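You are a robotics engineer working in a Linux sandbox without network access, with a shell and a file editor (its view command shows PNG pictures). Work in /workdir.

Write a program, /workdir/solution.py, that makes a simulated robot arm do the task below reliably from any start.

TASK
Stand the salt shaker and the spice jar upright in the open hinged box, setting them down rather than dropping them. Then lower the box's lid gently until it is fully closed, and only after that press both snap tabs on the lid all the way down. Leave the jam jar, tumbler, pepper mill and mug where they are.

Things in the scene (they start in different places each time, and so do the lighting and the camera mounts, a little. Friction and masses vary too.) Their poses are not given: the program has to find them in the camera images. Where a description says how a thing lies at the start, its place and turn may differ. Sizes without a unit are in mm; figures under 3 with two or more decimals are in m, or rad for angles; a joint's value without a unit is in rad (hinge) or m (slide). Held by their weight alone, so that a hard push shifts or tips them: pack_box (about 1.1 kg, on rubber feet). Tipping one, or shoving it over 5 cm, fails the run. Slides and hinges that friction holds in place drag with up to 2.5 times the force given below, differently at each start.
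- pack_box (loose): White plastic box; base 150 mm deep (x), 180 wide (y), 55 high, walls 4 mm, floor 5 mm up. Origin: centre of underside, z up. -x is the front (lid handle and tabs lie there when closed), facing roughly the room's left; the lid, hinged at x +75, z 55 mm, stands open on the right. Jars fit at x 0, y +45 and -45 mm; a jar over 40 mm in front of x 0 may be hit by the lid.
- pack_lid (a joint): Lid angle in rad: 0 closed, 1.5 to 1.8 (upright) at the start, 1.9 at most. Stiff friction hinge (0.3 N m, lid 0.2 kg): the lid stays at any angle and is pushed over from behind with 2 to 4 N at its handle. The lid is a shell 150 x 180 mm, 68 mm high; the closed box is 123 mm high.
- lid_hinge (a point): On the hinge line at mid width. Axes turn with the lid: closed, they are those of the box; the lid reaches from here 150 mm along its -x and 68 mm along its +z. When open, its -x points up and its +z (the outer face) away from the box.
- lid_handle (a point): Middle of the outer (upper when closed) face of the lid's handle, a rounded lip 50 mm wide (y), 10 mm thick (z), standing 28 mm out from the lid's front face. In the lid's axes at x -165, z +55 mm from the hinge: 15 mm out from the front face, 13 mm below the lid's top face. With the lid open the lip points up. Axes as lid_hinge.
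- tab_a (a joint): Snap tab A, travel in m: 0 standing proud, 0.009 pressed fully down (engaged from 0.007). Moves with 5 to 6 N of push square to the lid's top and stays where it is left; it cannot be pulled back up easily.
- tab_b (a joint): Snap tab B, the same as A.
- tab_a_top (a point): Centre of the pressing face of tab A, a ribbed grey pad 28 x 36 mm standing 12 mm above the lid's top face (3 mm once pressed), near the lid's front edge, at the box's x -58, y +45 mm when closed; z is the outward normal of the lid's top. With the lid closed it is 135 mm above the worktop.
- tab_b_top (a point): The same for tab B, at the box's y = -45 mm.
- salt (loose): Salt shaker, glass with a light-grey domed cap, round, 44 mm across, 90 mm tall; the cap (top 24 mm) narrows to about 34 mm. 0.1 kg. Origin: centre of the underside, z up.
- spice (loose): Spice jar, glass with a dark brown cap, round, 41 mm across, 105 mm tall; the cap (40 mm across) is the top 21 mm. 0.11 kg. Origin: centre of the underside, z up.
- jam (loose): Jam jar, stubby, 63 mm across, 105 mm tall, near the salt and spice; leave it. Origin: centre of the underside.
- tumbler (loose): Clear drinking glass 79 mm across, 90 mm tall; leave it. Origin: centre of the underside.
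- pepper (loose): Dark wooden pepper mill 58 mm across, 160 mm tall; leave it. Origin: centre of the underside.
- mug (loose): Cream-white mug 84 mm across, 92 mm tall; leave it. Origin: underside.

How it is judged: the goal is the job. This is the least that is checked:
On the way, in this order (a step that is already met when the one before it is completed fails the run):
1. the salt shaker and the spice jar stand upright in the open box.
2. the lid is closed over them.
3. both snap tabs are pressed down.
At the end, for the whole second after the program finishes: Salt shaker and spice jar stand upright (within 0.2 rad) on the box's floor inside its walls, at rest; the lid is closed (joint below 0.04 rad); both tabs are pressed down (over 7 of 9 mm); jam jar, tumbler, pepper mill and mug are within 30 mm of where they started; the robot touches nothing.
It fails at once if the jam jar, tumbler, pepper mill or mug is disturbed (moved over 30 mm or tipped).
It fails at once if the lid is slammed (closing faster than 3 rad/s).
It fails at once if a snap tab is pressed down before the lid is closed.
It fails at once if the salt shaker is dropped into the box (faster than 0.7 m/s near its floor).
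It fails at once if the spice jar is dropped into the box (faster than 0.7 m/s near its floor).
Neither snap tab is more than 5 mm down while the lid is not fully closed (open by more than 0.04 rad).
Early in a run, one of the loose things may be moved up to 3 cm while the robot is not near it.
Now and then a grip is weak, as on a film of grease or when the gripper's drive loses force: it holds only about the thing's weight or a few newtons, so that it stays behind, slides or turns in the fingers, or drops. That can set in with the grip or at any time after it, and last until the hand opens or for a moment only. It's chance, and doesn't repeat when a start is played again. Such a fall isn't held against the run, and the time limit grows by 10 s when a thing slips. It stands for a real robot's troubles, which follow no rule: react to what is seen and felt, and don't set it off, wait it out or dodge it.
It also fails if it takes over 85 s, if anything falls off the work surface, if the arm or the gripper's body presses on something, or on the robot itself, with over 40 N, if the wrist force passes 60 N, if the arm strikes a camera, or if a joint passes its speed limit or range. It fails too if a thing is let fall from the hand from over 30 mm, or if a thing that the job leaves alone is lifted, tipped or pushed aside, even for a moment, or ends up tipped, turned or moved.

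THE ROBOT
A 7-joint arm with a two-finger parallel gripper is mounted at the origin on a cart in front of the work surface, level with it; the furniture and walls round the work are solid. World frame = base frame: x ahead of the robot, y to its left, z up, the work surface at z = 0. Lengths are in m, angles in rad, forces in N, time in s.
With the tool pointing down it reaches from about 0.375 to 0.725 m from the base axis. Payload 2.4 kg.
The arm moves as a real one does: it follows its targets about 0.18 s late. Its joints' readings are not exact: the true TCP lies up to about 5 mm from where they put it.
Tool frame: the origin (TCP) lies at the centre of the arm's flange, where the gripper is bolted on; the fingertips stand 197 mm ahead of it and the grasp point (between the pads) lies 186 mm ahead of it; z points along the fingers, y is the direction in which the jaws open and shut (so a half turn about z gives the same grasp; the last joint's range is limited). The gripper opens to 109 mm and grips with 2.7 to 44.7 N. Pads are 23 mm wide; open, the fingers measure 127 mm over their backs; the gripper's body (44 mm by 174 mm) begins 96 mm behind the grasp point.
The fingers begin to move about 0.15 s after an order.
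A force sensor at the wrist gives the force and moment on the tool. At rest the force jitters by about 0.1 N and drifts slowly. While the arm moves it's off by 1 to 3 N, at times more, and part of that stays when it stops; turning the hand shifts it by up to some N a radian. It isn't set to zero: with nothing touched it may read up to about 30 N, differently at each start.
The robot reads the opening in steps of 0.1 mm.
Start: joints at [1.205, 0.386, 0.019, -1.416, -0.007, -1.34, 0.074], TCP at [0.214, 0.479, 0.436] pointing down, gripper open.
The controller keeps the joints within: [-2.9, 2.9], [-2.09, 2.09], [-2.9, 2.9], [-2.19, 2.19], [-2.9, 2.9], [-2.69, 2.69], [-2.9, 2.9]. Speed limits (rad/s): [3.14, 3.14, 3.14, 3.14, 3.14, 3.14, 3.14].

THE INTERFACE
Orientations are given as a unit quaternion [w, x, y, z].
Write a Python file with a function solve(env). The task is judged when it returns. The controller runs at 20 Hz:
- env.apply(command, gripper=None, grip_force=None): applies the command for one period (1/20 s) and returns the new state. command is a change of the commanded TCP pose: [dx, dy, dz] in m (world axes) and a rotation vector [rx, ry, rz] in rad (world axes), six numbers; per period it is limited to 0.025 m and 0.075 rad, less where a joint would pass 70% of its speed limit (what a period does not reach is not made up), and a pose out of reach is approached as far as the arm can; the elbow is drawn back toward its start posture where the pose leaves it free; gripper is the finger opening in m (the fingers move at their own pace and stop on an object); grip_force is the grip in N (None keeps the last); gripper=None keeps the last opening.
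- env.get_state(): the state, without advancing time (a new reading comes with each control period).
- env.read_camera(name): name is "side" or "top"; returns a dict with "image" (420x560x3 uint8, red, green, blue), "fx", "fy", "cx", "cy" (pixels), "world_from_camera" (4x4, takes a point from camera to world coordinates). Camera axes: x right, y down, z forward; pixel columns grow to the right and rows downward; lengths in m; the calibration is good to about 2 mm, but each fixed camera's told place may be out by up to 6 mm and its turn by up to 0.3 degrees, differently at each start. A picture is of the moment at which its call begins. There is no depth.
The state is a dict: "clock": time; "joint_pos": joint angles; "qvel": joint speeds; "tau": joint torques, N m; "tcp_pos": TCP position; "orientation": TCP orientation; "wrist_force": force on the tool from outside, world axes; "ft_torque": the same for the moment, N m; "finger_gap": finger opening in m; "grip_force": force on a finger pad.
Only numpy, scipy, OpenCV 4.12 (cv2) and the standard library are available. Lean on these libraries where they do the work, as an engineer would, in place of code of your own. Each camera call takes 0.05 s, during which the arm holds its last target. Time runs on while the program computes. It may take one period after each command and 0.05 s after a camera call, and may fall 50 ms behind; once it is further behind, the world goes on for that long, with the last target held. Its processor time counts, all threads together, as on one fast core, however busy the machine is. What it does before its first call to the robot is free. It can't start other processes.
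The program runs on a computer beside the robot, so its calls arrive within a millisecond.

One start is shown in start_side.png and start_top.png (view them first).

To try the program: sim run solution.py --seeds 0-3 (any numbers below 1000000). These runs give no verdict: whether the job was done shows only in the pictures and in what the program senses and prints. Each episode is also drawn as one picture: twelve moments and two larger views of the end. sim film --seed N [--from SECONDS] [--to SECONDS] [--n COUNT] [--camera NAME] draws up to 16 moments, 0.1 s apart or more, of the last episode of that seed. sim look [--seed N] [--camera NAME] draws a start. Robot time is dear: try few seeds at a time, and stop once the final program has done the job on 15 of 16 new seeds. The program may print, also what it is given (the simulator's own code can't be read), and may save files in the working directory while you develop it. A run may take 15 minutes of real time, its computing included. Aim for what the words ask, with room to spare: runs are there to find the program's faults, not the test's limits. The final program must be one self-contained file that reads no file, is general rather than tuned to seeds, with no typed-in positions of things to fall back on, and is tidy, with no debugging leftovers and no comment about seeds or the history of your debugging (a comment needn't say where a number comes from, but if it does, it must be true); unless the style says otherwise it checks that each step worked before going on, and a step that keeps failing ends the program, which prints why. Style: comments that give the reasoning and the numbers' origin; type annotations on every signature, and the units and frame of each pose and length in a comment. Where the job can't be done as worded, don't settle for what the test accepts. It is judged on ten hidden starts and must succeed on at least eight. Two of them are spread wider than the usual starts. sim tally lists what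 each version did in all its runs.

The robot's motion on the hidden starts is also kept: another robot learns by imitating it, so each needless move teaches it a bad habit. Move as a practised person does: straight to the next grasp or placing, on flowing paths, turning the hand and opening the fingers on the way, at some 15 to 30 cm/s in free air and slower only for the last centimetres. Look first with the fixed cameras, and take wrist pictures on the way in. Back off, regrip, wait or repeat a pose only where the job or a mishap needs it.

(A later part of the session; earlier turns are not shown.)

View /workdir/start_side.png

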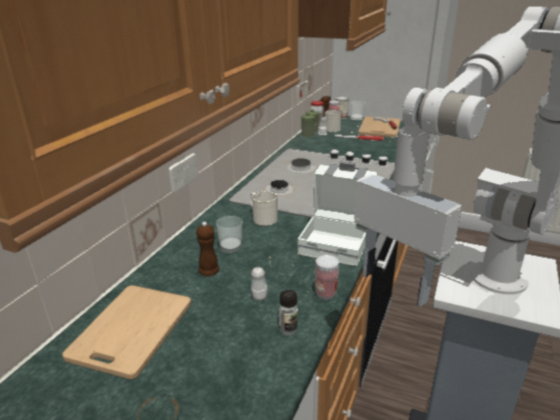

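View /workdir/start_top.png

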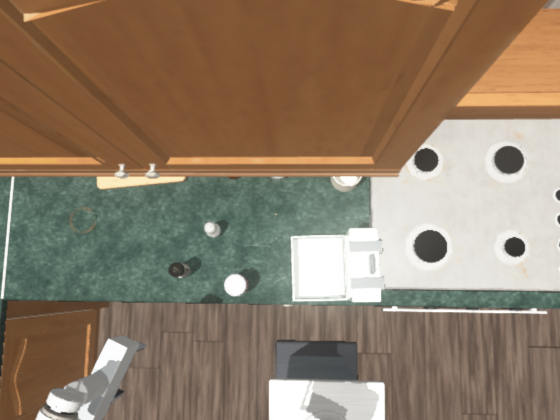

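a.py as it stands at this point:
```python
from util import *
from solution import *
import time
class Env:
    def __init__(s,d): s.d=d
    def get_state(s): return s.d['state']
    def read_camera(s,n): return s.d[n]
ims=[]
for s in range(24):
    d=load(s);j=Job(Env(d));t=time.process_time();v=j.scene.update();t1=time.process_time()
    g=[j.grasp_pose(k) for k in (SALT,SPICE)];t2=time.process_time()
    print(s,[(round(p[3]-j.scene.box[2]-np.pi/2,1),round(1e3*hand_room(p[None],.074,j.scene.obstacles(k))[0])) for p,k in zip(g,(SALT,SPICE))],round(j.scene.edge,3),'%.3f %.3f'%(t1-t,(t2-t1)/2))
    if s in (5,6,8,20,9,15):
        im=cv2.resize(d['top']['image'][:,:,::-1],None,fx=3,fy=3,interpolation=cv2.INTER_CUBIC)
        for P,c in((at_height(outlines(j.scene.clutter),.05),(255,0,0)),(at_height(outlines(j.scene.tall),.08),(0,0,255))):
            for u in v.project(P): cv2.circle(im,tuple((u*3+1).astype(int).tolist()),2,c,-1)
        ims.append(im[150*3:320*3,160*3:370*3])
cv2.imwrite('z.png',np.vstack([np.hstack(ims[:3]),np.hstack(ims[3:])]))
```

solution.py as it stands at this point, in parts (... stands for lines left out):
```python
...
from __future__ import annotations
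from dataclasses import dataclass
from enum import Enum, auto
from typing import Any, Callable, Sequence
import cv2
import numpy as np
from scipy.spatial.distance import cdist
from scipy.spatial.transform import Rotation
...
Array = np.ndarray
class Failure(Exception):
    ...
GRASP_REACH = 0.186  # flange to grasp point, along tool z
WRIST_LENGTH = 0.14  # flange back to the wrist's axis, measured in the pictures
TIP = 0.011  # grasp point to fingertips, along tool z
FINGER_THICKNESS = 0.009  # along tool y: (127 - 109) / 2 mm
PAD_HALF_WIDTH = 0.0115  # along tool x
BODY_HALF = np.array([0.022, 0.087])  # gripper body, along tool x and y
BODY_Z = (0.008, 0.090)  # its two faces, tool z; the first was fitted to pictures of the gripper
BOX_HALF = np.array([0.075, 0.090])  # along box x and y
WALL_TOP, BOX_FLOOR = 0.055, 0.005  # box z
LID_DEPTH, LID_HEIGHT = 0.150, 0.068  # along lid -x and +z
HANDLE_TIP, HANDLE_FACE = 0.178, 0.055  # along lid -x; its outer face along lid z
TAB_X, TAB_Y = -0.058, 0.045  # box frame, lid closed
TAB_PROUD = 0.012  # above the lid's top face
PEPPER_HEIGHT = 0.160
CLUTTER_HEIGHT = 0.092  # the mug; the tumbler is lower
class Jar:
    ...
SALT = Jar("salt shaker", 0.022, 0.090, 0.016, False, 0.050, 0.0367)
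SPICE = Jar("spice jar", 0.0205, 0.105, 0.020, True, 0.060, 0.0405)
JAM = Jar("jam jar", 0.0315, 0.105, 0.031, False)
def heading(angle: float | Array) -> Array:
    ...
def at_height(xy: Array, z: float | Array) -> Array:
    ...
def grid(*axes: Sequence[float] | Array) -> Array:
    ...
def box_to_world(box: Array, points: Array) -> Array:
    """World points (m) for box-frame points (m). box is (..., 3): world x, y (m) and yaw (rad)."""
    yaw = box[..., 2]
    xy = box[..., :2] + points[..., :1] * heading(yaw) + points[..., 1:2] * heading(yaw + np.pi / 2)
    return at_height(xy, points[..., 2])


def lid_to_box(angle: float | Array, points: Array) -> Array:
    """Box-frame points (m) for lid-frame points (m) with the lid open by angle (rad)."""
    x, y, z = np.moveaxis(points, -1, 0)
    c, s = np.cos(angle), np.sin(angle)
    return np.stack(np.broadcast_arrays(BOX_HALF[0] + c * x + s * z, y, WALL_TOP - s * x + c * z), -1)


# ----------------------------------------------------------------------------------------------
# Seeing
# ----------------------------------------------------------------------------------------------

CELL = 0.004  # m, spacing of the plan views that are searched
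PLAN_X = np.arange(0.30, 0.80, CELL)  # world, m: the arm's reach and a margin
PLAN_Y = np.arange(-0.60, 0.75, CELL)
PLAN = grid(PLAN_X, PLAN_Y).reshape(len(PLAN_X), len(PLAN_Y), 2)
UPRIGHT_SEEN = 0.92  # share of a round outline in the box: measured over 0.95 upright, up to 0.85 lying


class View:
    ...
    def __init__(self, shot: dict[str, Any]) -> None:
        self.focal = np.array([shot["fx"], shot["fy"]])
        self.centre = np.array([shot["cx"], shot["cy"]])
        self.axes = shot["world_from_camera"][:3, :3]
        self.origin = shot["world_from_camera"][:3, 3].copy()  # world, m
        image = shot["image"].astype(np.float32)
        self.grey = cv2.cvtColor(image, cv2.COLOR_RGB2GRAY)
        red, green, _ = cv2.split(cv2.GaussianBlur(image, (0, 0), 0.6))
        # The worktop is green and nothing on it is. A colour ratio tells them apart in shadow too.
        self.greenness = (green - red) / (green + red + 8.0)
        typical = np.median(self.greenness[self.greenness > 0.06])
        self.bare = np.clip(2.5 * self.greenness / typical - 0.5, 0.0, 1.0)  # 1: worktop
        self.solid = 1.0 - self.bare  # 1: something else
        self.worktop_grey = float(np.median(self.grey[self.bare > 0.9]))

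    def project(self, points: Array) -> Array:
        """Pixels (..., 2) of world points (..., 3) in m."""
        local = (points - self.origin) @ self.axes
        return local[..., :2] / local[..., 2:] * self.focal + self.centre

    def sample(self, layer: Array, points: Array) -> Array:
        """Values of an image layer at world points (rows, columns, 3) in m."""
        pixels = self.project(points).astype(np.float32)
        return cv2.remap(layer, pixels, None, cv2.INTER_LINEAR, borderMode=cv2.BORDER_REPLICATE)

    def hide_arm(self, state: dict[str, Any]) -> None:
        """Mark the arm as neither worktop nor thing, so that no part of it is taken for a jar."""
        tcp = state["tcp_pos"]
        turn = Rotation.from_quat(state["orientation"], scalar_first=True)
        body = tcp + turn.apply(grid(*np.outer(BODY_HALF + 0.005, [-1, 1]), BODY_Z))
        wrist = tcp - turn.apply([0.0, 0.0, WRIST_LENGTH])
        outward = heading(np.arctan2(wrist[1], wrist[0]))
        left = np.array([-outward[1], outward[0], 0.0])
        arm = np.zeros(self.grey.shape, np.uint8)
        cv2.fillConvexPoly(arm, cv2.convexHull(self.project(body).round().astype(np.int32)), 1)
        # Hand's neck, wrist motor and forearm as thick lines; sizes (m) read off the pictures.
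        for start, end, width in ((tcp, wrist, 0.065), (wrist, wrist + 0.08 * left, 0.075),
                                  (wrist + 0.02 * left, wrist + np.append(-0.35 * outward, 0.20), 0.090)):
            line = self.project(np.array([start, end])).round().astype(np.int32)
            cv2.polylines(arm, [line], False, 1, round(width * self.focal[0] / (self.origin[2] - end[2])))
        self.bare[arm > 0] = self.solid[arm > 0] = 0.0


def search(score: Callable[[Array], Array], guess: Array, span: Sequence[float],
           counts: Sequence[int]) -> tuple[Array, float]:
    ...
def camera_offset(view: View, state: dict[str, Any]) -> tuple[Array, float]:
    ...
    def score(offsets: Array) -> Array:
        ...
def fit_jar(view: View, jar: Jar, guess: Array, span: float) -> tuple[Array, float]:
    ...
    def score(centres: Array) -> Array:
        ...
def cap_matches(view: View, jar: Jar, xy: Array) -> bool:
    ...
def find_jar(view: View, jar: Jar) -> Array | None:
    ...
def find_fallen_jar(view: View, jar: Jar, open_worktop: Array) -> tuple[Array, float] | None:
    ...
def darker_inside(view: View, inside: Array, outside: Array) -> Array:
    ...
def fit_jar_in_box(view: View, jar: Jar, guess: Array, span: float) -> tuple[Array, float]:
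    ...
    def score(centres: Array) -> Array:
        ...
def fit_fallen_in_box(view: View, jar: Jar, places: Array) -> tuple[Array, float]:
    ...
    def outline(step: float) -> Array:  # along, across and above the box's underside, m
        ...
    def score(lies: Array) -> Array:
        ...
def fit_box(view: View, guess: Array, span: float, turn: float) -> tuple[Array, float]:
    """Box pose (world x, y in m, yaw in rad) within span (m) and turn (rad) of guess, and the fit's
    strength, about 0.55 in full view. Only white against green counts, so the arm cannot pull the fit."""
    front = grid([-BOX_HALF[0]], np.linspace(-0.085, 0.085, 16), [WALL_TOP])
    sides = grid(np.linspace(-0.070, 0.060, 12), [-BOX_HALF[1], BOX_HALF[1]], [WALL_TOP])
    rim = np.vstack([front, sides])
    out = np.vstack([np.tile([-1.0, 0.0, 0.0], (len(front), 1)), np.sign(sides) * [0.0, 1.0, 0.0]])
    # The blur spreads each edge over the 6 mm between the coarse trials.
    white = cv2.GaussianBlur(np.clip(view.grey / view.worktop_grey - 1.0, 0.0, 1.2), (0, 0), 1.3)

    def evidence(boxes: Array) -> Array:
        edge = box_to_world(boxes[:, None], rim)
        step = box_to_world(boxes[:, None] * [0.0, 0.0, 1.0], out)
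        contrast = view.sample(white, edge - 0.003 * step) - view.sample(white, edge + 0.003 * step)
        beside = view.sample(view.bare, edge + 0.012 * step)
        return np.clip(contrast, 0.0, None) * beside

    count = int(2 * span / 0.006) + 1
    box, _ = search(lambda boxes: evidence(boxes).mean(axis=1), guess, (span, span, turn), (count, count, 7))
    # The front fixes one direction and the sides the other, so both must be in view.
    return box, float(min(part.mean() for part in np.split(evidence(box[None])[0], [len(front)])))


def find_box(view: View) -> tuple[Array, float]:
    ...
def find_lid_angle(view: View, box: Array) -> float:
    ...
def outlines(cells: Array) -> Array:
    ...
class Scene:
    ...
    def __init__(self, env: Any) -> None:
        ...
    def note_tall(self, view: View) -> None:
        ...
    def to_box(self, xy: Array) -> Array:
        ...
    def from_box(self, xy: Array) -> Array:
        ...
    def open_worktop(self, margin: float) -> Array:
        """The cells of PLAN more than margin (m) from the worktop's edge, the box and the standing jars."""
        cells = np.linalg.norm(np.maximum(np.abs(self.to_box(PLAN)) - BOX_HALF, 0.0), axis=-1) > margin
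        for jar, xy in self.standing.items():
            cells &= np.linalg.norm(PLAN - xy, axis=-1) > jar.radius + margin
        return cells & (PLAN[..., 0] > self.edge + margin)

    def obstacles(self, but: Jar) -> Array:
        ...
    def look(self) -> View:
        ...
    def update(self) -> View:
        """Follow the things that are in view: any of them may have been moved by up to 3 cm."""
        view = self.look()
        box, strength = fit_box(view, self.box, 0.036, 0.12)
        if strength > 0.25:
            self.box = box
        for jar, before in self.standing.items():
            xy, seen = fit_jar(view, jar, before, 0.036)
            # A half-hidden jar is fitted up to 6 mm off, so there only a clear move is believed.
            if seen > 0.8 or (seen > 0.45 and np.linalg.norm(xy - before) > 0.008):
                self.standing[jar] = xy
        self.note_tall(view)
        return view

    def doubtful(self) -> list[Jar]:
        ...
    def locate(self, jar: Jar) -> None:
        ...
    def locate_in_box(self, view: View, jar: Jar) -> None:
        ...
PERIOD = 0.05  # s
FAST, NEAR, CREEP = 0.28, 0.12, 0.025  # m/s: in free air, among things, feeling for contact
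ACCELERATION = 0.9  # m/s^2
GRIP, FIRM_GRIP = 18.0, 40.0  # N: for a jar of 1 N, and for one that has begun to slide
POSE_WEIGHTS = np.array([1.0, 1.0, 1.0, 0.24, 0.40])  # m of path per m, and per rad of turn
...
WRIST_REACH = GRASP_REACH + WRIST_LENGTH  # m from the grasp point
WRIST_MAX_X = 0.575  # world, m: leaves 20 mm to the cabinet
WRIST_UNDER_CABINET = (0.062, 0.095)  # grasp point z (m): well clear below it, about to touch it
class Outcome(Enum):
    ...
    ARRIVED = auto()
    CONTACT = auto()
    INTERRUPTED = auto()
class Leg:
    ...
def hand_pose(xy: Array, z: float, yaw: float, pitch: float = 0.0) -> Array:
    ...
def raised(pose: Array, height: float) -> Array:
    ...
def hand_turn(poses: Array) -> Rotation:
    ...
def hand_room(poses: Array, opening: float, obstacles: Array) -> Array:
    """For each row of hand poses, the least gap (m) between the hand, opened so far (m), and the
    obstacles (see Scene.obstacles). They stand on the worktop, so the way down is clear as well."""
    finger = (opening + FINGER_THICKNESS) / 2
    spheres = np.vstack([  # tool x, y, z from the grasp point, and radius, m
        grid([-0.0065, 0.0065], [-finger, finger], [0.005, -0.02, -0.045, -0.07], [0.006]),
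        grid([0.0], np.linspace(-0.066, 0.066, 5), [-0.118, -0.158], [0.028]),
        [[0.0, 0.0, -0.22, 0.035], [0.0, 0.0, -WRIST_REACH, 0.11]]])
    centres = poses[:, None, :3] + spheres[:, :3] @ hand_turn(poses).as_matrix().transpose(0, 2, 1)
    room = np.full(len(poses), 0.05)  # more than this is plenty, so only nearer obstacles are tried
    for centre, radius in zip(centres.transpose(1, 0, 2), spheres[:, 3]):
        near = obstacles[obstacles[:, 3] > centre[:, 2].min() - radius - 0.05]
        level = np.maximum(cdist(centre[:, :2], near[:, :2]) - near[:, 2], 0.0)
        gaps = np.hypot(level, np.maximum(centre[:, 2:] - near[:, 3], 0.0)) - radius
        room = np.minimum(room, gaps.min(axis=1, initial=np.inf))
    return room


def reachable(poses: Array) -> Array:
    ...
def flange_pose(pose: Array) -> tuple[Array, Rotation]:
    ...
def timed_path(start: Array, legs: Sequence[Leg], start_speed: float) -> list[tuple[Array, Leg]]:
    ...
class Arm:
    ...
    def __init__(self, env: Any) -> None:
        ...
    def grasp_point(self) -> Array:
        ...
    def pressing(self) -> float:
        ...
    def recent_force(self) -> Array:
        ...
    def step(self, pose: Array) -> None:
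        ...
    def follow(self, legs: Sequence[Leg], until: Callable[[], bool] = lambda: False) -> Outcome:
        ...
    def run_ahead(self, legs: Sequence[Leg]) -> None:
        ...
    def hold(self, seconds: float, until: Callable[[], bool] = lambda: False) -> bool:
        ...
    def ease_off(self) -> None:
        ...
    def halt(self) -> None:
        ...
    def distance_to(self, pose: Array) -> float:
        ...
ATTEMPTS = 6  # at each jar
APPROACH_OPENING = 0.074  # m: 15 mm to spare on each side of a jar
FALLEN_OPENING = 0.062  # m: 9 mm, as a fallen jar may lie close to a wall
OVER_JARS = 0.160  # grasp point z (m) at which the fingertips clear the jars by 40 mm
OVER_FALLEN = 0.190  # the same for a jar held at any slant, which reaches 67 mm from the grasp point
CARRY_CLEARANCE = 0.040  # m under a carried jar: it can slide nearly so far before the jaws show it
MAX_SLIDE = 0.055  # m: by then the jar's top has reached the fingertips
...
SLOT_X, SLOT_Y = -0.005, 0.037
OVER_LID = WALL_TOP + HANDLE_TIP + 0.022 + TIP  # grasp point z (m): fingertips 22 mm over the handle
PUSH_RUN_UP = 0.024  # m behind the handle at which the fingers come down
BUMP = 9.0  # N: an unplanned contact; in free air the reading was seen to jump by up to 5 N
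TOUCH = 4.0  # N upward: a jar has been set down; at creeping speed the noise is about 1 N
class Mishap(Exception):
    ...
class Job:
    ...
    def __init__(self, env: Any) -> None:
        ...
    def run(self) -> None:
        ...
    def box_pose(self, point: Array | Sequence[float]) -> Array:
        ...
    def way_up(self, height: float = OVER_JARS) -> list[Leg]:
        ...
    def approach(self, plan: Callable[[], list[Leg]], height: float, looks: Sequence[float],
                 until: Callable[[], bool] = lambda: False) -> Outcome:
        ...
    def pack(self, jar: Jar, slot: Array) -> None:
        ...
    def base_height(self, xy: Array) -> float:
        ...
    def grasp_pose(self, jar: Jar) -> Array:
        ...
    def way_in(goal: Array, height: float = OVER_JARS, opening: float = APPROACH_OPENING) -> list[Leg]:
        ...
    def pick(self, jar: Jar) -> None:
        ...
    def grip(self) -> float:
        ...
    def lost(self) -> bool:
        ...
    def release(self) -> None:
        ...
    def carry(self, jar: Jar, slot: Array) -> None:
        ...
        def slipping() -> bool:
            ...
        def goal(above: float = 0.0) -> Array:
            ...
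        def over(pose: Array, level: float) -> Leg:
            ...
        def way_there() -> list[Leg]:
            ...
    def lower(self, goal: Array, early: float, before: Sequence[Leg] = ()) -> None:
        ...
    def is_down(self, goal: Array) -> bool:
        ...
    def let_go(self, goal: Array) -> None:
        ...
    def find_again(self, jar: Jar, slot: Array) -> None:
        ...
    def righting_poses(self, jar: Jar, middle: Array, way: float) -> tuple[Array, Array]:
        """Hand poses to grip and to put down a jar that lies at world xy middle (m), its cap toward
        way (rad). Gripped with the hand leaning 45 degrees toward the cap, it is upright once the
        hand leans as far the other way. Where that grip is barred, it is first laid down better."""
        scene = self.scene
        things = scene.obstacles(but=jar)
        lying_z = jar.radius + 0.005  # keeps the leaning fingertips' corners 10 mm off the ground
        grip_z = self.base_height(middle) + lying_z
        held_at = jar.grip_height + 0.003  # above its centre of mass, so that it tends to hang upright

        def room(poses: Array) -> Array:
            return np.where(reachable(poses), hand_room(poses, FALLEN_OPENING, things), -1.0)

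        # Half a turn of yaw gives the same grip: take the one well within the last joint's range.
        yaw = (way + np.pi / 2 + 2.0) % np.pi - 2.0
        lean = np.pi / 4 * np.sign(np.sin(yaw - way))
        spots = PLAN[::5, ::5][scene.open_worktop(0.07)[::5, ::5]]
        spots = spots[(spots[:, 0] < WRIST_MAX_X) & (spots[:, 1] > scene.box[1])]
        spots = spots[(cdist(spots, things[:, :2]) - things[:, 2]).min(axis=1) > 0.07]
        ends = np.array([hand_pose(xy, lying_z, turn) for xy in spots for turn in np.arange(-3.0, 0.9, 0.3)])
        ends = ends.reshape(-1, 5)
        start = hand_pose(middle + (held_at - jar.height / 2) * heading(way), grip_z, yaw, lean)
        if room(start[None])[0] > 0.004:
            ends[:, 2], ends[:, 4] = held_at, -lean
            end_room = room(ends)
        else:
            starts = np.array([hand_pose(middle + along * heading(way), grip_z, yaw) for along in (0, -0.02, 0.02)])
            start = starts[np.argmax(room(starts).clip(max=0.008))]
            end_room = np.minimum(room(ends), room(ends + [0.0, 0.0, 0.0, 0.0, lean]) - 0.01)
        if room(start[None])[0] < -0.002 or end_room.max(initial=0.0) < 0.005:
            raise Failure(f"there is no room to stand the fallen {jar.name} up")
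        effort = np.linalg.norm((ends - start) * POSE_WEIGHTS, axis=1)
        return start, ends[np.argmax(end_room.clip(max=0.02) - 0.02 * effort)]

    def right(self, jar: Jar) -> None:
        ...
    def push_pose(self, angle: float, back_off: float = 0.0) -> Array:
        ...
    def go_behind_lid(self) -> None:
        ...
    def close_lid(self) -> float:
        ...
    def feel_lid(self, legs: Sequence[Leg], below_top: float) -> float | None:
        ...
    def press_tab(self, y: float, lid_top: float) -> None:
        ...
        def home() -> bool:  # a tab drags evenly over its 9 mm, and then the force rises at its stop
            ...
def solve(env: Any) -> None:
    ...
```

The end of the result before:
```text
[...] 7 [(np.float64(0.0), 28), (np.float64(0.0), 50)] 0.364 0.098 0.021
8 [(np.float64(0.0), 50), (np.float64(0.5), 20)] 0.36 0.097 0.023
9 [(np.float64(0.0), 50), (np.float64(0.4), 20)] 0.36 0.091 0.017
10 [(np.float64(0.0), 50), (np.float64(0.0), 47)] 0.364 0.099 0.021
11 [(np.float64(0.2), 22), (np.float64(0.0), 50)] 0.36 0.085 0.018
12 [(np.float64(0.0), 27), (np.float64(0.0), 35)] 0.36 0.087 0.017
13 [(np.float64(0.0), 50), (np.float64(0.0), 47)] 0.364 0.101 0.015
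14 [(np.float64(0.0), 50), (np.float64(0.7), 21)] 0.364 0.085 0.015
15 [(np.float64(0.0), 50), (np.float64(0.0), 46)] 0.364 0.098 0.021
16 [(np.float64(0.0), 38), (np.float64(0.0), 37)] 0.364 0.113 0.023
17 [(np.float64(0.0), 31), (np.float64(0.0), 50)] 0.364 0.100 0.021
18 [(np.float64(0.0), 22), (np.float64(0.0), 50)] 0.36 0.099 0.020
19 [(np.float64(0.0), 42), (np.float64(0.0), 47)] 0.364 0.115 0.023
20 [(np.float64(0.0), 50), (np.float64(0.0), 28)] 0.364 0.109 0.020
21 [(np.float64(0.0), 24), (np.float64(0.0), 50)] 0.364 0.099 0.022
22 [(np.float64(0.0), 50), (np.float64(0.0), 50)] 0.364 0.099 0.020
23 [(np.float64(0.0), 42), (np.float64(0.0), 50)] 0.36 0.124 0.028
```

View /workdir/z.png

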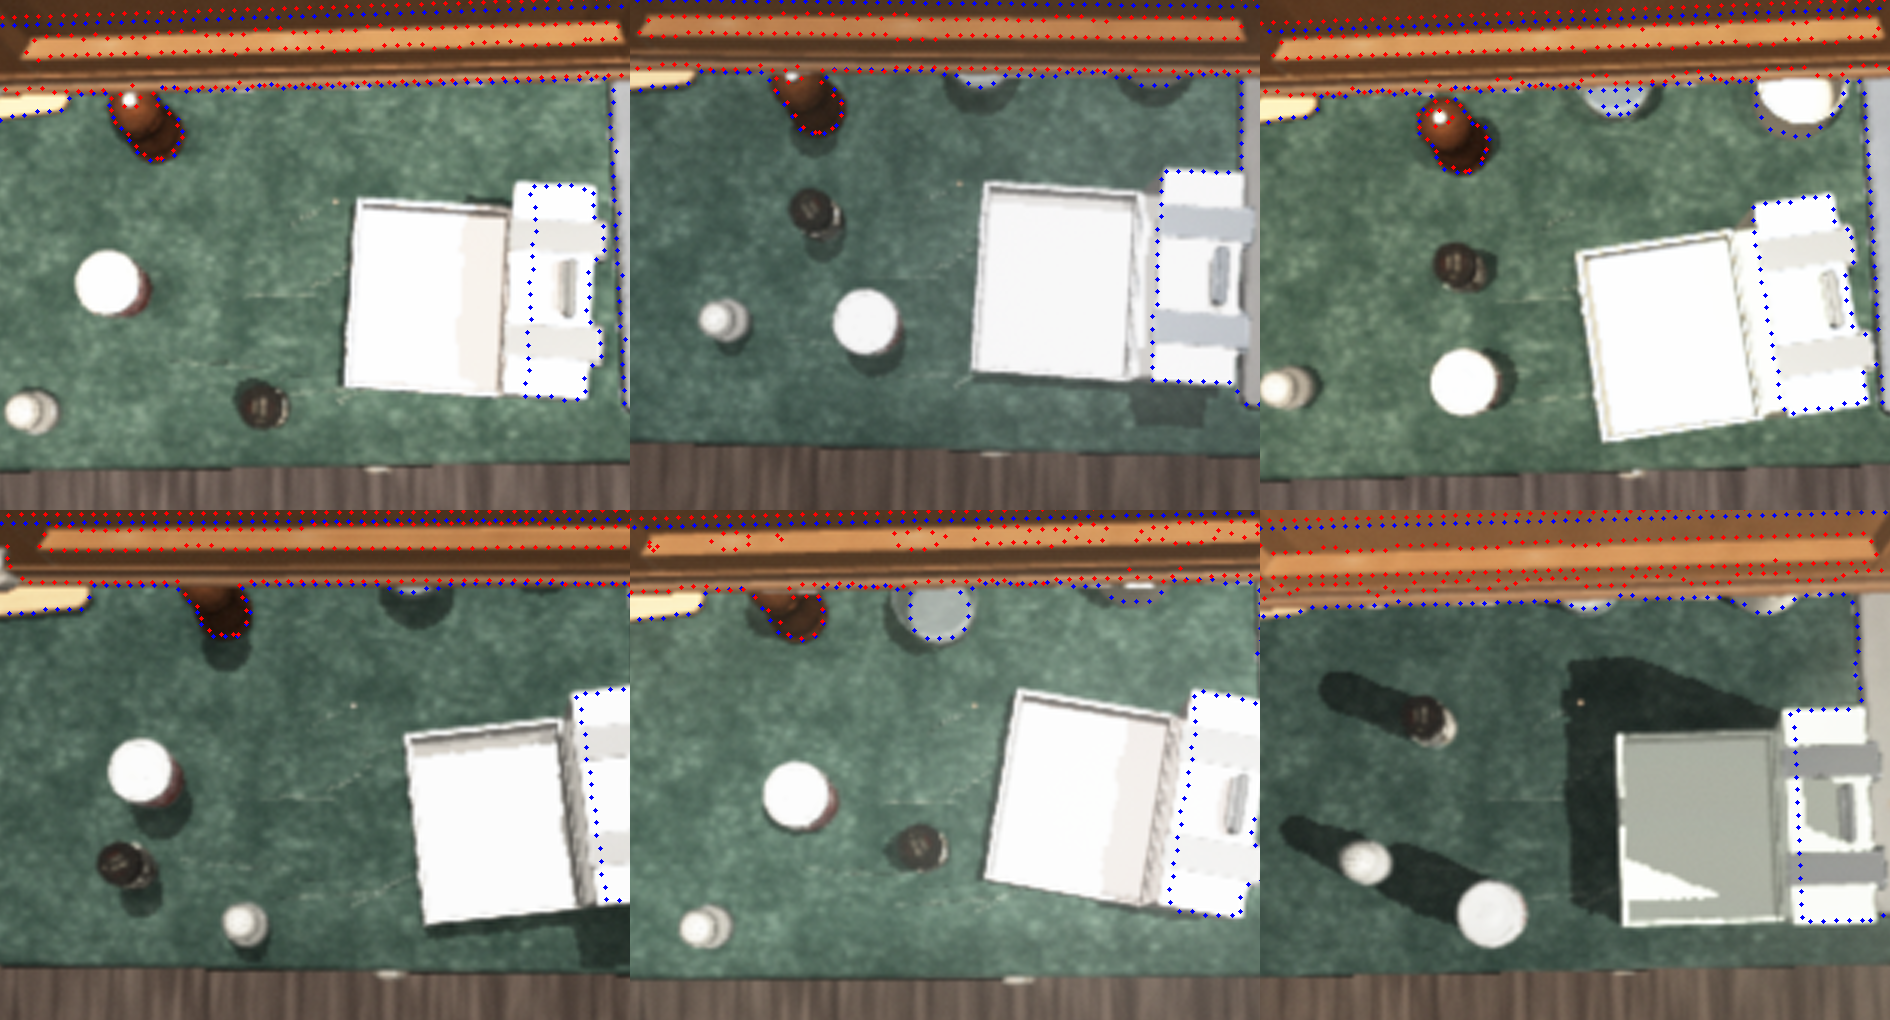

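```bash
cd /workdir; python3 - <<'E'
def rep(s,a,b):
    assert s.count(a)==1,(s.count(a),a); return s.replace(a,b)
s=open('solution.py').read()
s=rep(s,'''        local = (points - self.origin) @ self.axes
        return local[..., :2] / local[..., 2:] * self.focal + self.centre
''','''        to_image = self.intrinsics @ self.axes.T
        pixels = cv2.perspectiveTransform(points.reshape(1, -1, 3).astype(np.float32),
                                          np.column_stack([to_image, -to_image @ self.origin]))
        return pixels.reshape(*points.shape[:-1], 2)
''')
s=rep(s,'''        self.focal = np.array([shot["fx"], shot["fy"]])
        self.centre = np.array([shot["cx"], shot["cy"]])
''','''        self.intrinsics = np.array([[shot["fx"], 0, shot["cx"]], [0, shot["fy"], shot["cy"]], [0, 0, 1.0]])
''')
s=rep(s,'''        pixels = self.project(points).astype(np.float32)
        return cv2.remap(layer, pixels, None,''','''        return cv2.remap(layer, self.project(points), None,''')
s=rep(s,'''            cv2.polylines(arm, [line], False, 1, round(width * self.focal[0] / (self.origin[2] - end[2])))''','''            pixels_per_m = self.intrinsics[0, 0] / (self.origin[2] - end[2])
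            cv2.polylines(arm, [line], False, 1, round(width * pixels_per_m))''')
s=rep(s,'''    yaw = box[..., 2]
    xy = box[..., :2] + points[..., :1] * heading(yaw) + points[..., 1:2] * heading(yaw + np.pi / 2)
    return at_height(xy, points[..., 2])''','''    x, y, z = np.moveaxis(points, -1, 0)
    c, s = np.cos(box[..., 2]), np.sin(box[..., 2])
    return np.stack(np.broadcast_arrays(box[..., 0] + c * x - s * y, box[..., 1] + s * x + c * y, z), -1)''')
s=rep(s,'''        cells = np.linalg.norm(np.maximum(np.abs(self.to_box(PLAN)) - BOX_HALF, 0.0), axis=-1) > margin
        for jar, xy in self.standing.items():
            cells &= np.linalg.norm(PLAN - xy, axis=-1) > jar.radius + margin''','''        x, y = np.moveaxis(np.abs(self.to_box(PLAN.reshape(-1, 2))).reshape(PLAN.shape), -1, 0)
        cells = (x > BOX_HALF[0] + margin) | (y > BOX_HALF[1] + margin)
        for jar, xy in self.standing.items():
            cells &= (PLAN_X[:, None] - xy[0]) ** 2 + (PLAN_Y - xy[1]) ** 2 > (jar.radius + margin) ** 2''')
s=rep(s,"PLAN_X = np.arange(0.30, 0.80, CELL)","PLAN_X = np.arange(0.30, 0.76, CELL)")
s=rep(s,"box, strength = fit_box(view, self.box, 0.036, 0.12)","box, strength = fit_box(view, self.box, 0.036, 0.10)")
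s=rep(s,"(count, count, 7))","(count, count, 5))")
s=rep(s,"np.median(self.greenness[self.greenness > 0.06])","np.median(self.greenness[self.greenness > 0.06][::7])")
s=rep(s,"np.median(self.grey[self.bare > 0.9])","np.median(self.grey[self.bare > 0.9][::7])")
s=rep(s,'''    room = np.full(len(poses), 0.05)''','''    obstacles = obstacles[cdist(obstacles[:, :2], poses[:, :2]).min(axis=1, initial=np.inf) < 0.42]
    room = np.full(len(poses), 0.05)''') if False else s
s=rep(s,'''        near = obstacles[obstacles[:, 3] > centre[:, 2].min() - radius - 0.05]
''','''        low, high = centre.min(axis=0) - radius - 0.05, centre.max(axis=0) + radius + 0.05
        xy, sizes = obstacles[:, :2], obstacles[:, 2:3]
        near = obstacles[np.all((xy + sizes > low[:2]) & (xy - sizes < high[:2]), axis=1)
                         & (obstacles[:, 3] > low[2])]
''')
s=rep(s,'''    centres = poses[:, None, :3]''','''    centres = poses[:, None, :3]''')
s=rep(s,'''        ends = ends.reshape(-1, 5)
''','''        if not len(ends):
            raise Failure(f"there is no free place to stand the fallen {jar.name}")
''').replace("end_room.max(initial=0.0)","end_room.max()")
open('solution.py','w').write(s)
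E
python3 a.py | head -8; cat > p.py <<'E'
exec(open('a.py').read().split('ims=[]')[0])
import cProfile,pstats
j=Job(Env(load(3)));print(j.scene.box)
cProfile.run('for _ in range(10): j.scene.update(); j.grasp_pose(SALT)','pf');pstats.Stats('pf').sort_stats('cumtime').print_stats('solution',14)
E
python3 p.py | cut -c1-130
```

```text
0 [(np.float64(0.0), 50), (np.float64(0.0), 50)] 0.36 0.053 0.008
1 [(np.float64(0.0), 40), (np.float64(0.0), 44)] 0.364 0.050 0.008
2 [(np.float64(0.0), 50), (np.float64(0.0), 37)] 0.364 0.048 0.007
3 [(np.float64(0.0), 45), (np.float64(0.0), 44)] 0.364 0.047 0.008
4 [(np.float64(0.0), 50), (np.float64(0.0), 50)] 0.36 0.058 0.007
5 [(np.float64(0.0), 50), (np.float64(0.0), 50)] 0.36 0.048 0.008
6 [(np.float64(0.0), 50), (np.float64(-0.8), 22)] 0.364 0.057 0.009
7 [(np.float64(0.0), 28), (np.float64(0.0), 50)] 0.364 0.058 0.009
[ 0.48615     0.05115    -1.54579633]
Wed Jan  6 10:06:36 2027    pf

         54222 function calls (54214 primitive calls) in 0.708 seconds

   Ordered by: cumulative time
   List reduced from 236 to 31 due to restriction <'solution'>
   List reduced from 31 to 14 due to restriction <14>

   ncalls  tottime  percall  cumtime  percall filename:lineno(function)
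       10    0.001    0.000    0.614    0.061 /workdir/solution.py:436(update)
       50    0.009    0.000    0.338    0.007 /workdir/solution.py:158(search)
       10    0.007    0.001    0.226    0.023 /workdir/solution.py:422(look)
       10    0.006    0.001    0.184    0.018 /workdir/solution.py:298(fit_box)
      380    0.002    0.000    0.139    0.000 /workdir/solution.py:135(sample)
       30    0.003    0.000    0.137    0.005 /workdir/solution.py:195(fit_jar)
       10    0.030    0.003    0.130    0.013 /workdir/solution.py:114(__init__)
       40    0.021    0.001    0.127    0.003 /workdir/solution.py:308(evidence)
       30    0.000    0.000    0.124    0.004 /workdir/solution.py:316(<lambda>)
       90    0.033    0.000    0.105    0.001 /workdir/solution.py:205(score)
       10    0.002    0.000    0.092    0.009 /workdir/solution.py:818(grasp_pose)
      420    0.017    0.000    0.081    0.000 /workdir/solution.py:128(project)
       10    0.005    0.001    0.072    0.007 /workdir/solution.py:170(camera_offset)
       10    0.009    0.001    0.066    0.007 /workdir/solution.py:383(note_tall)
```

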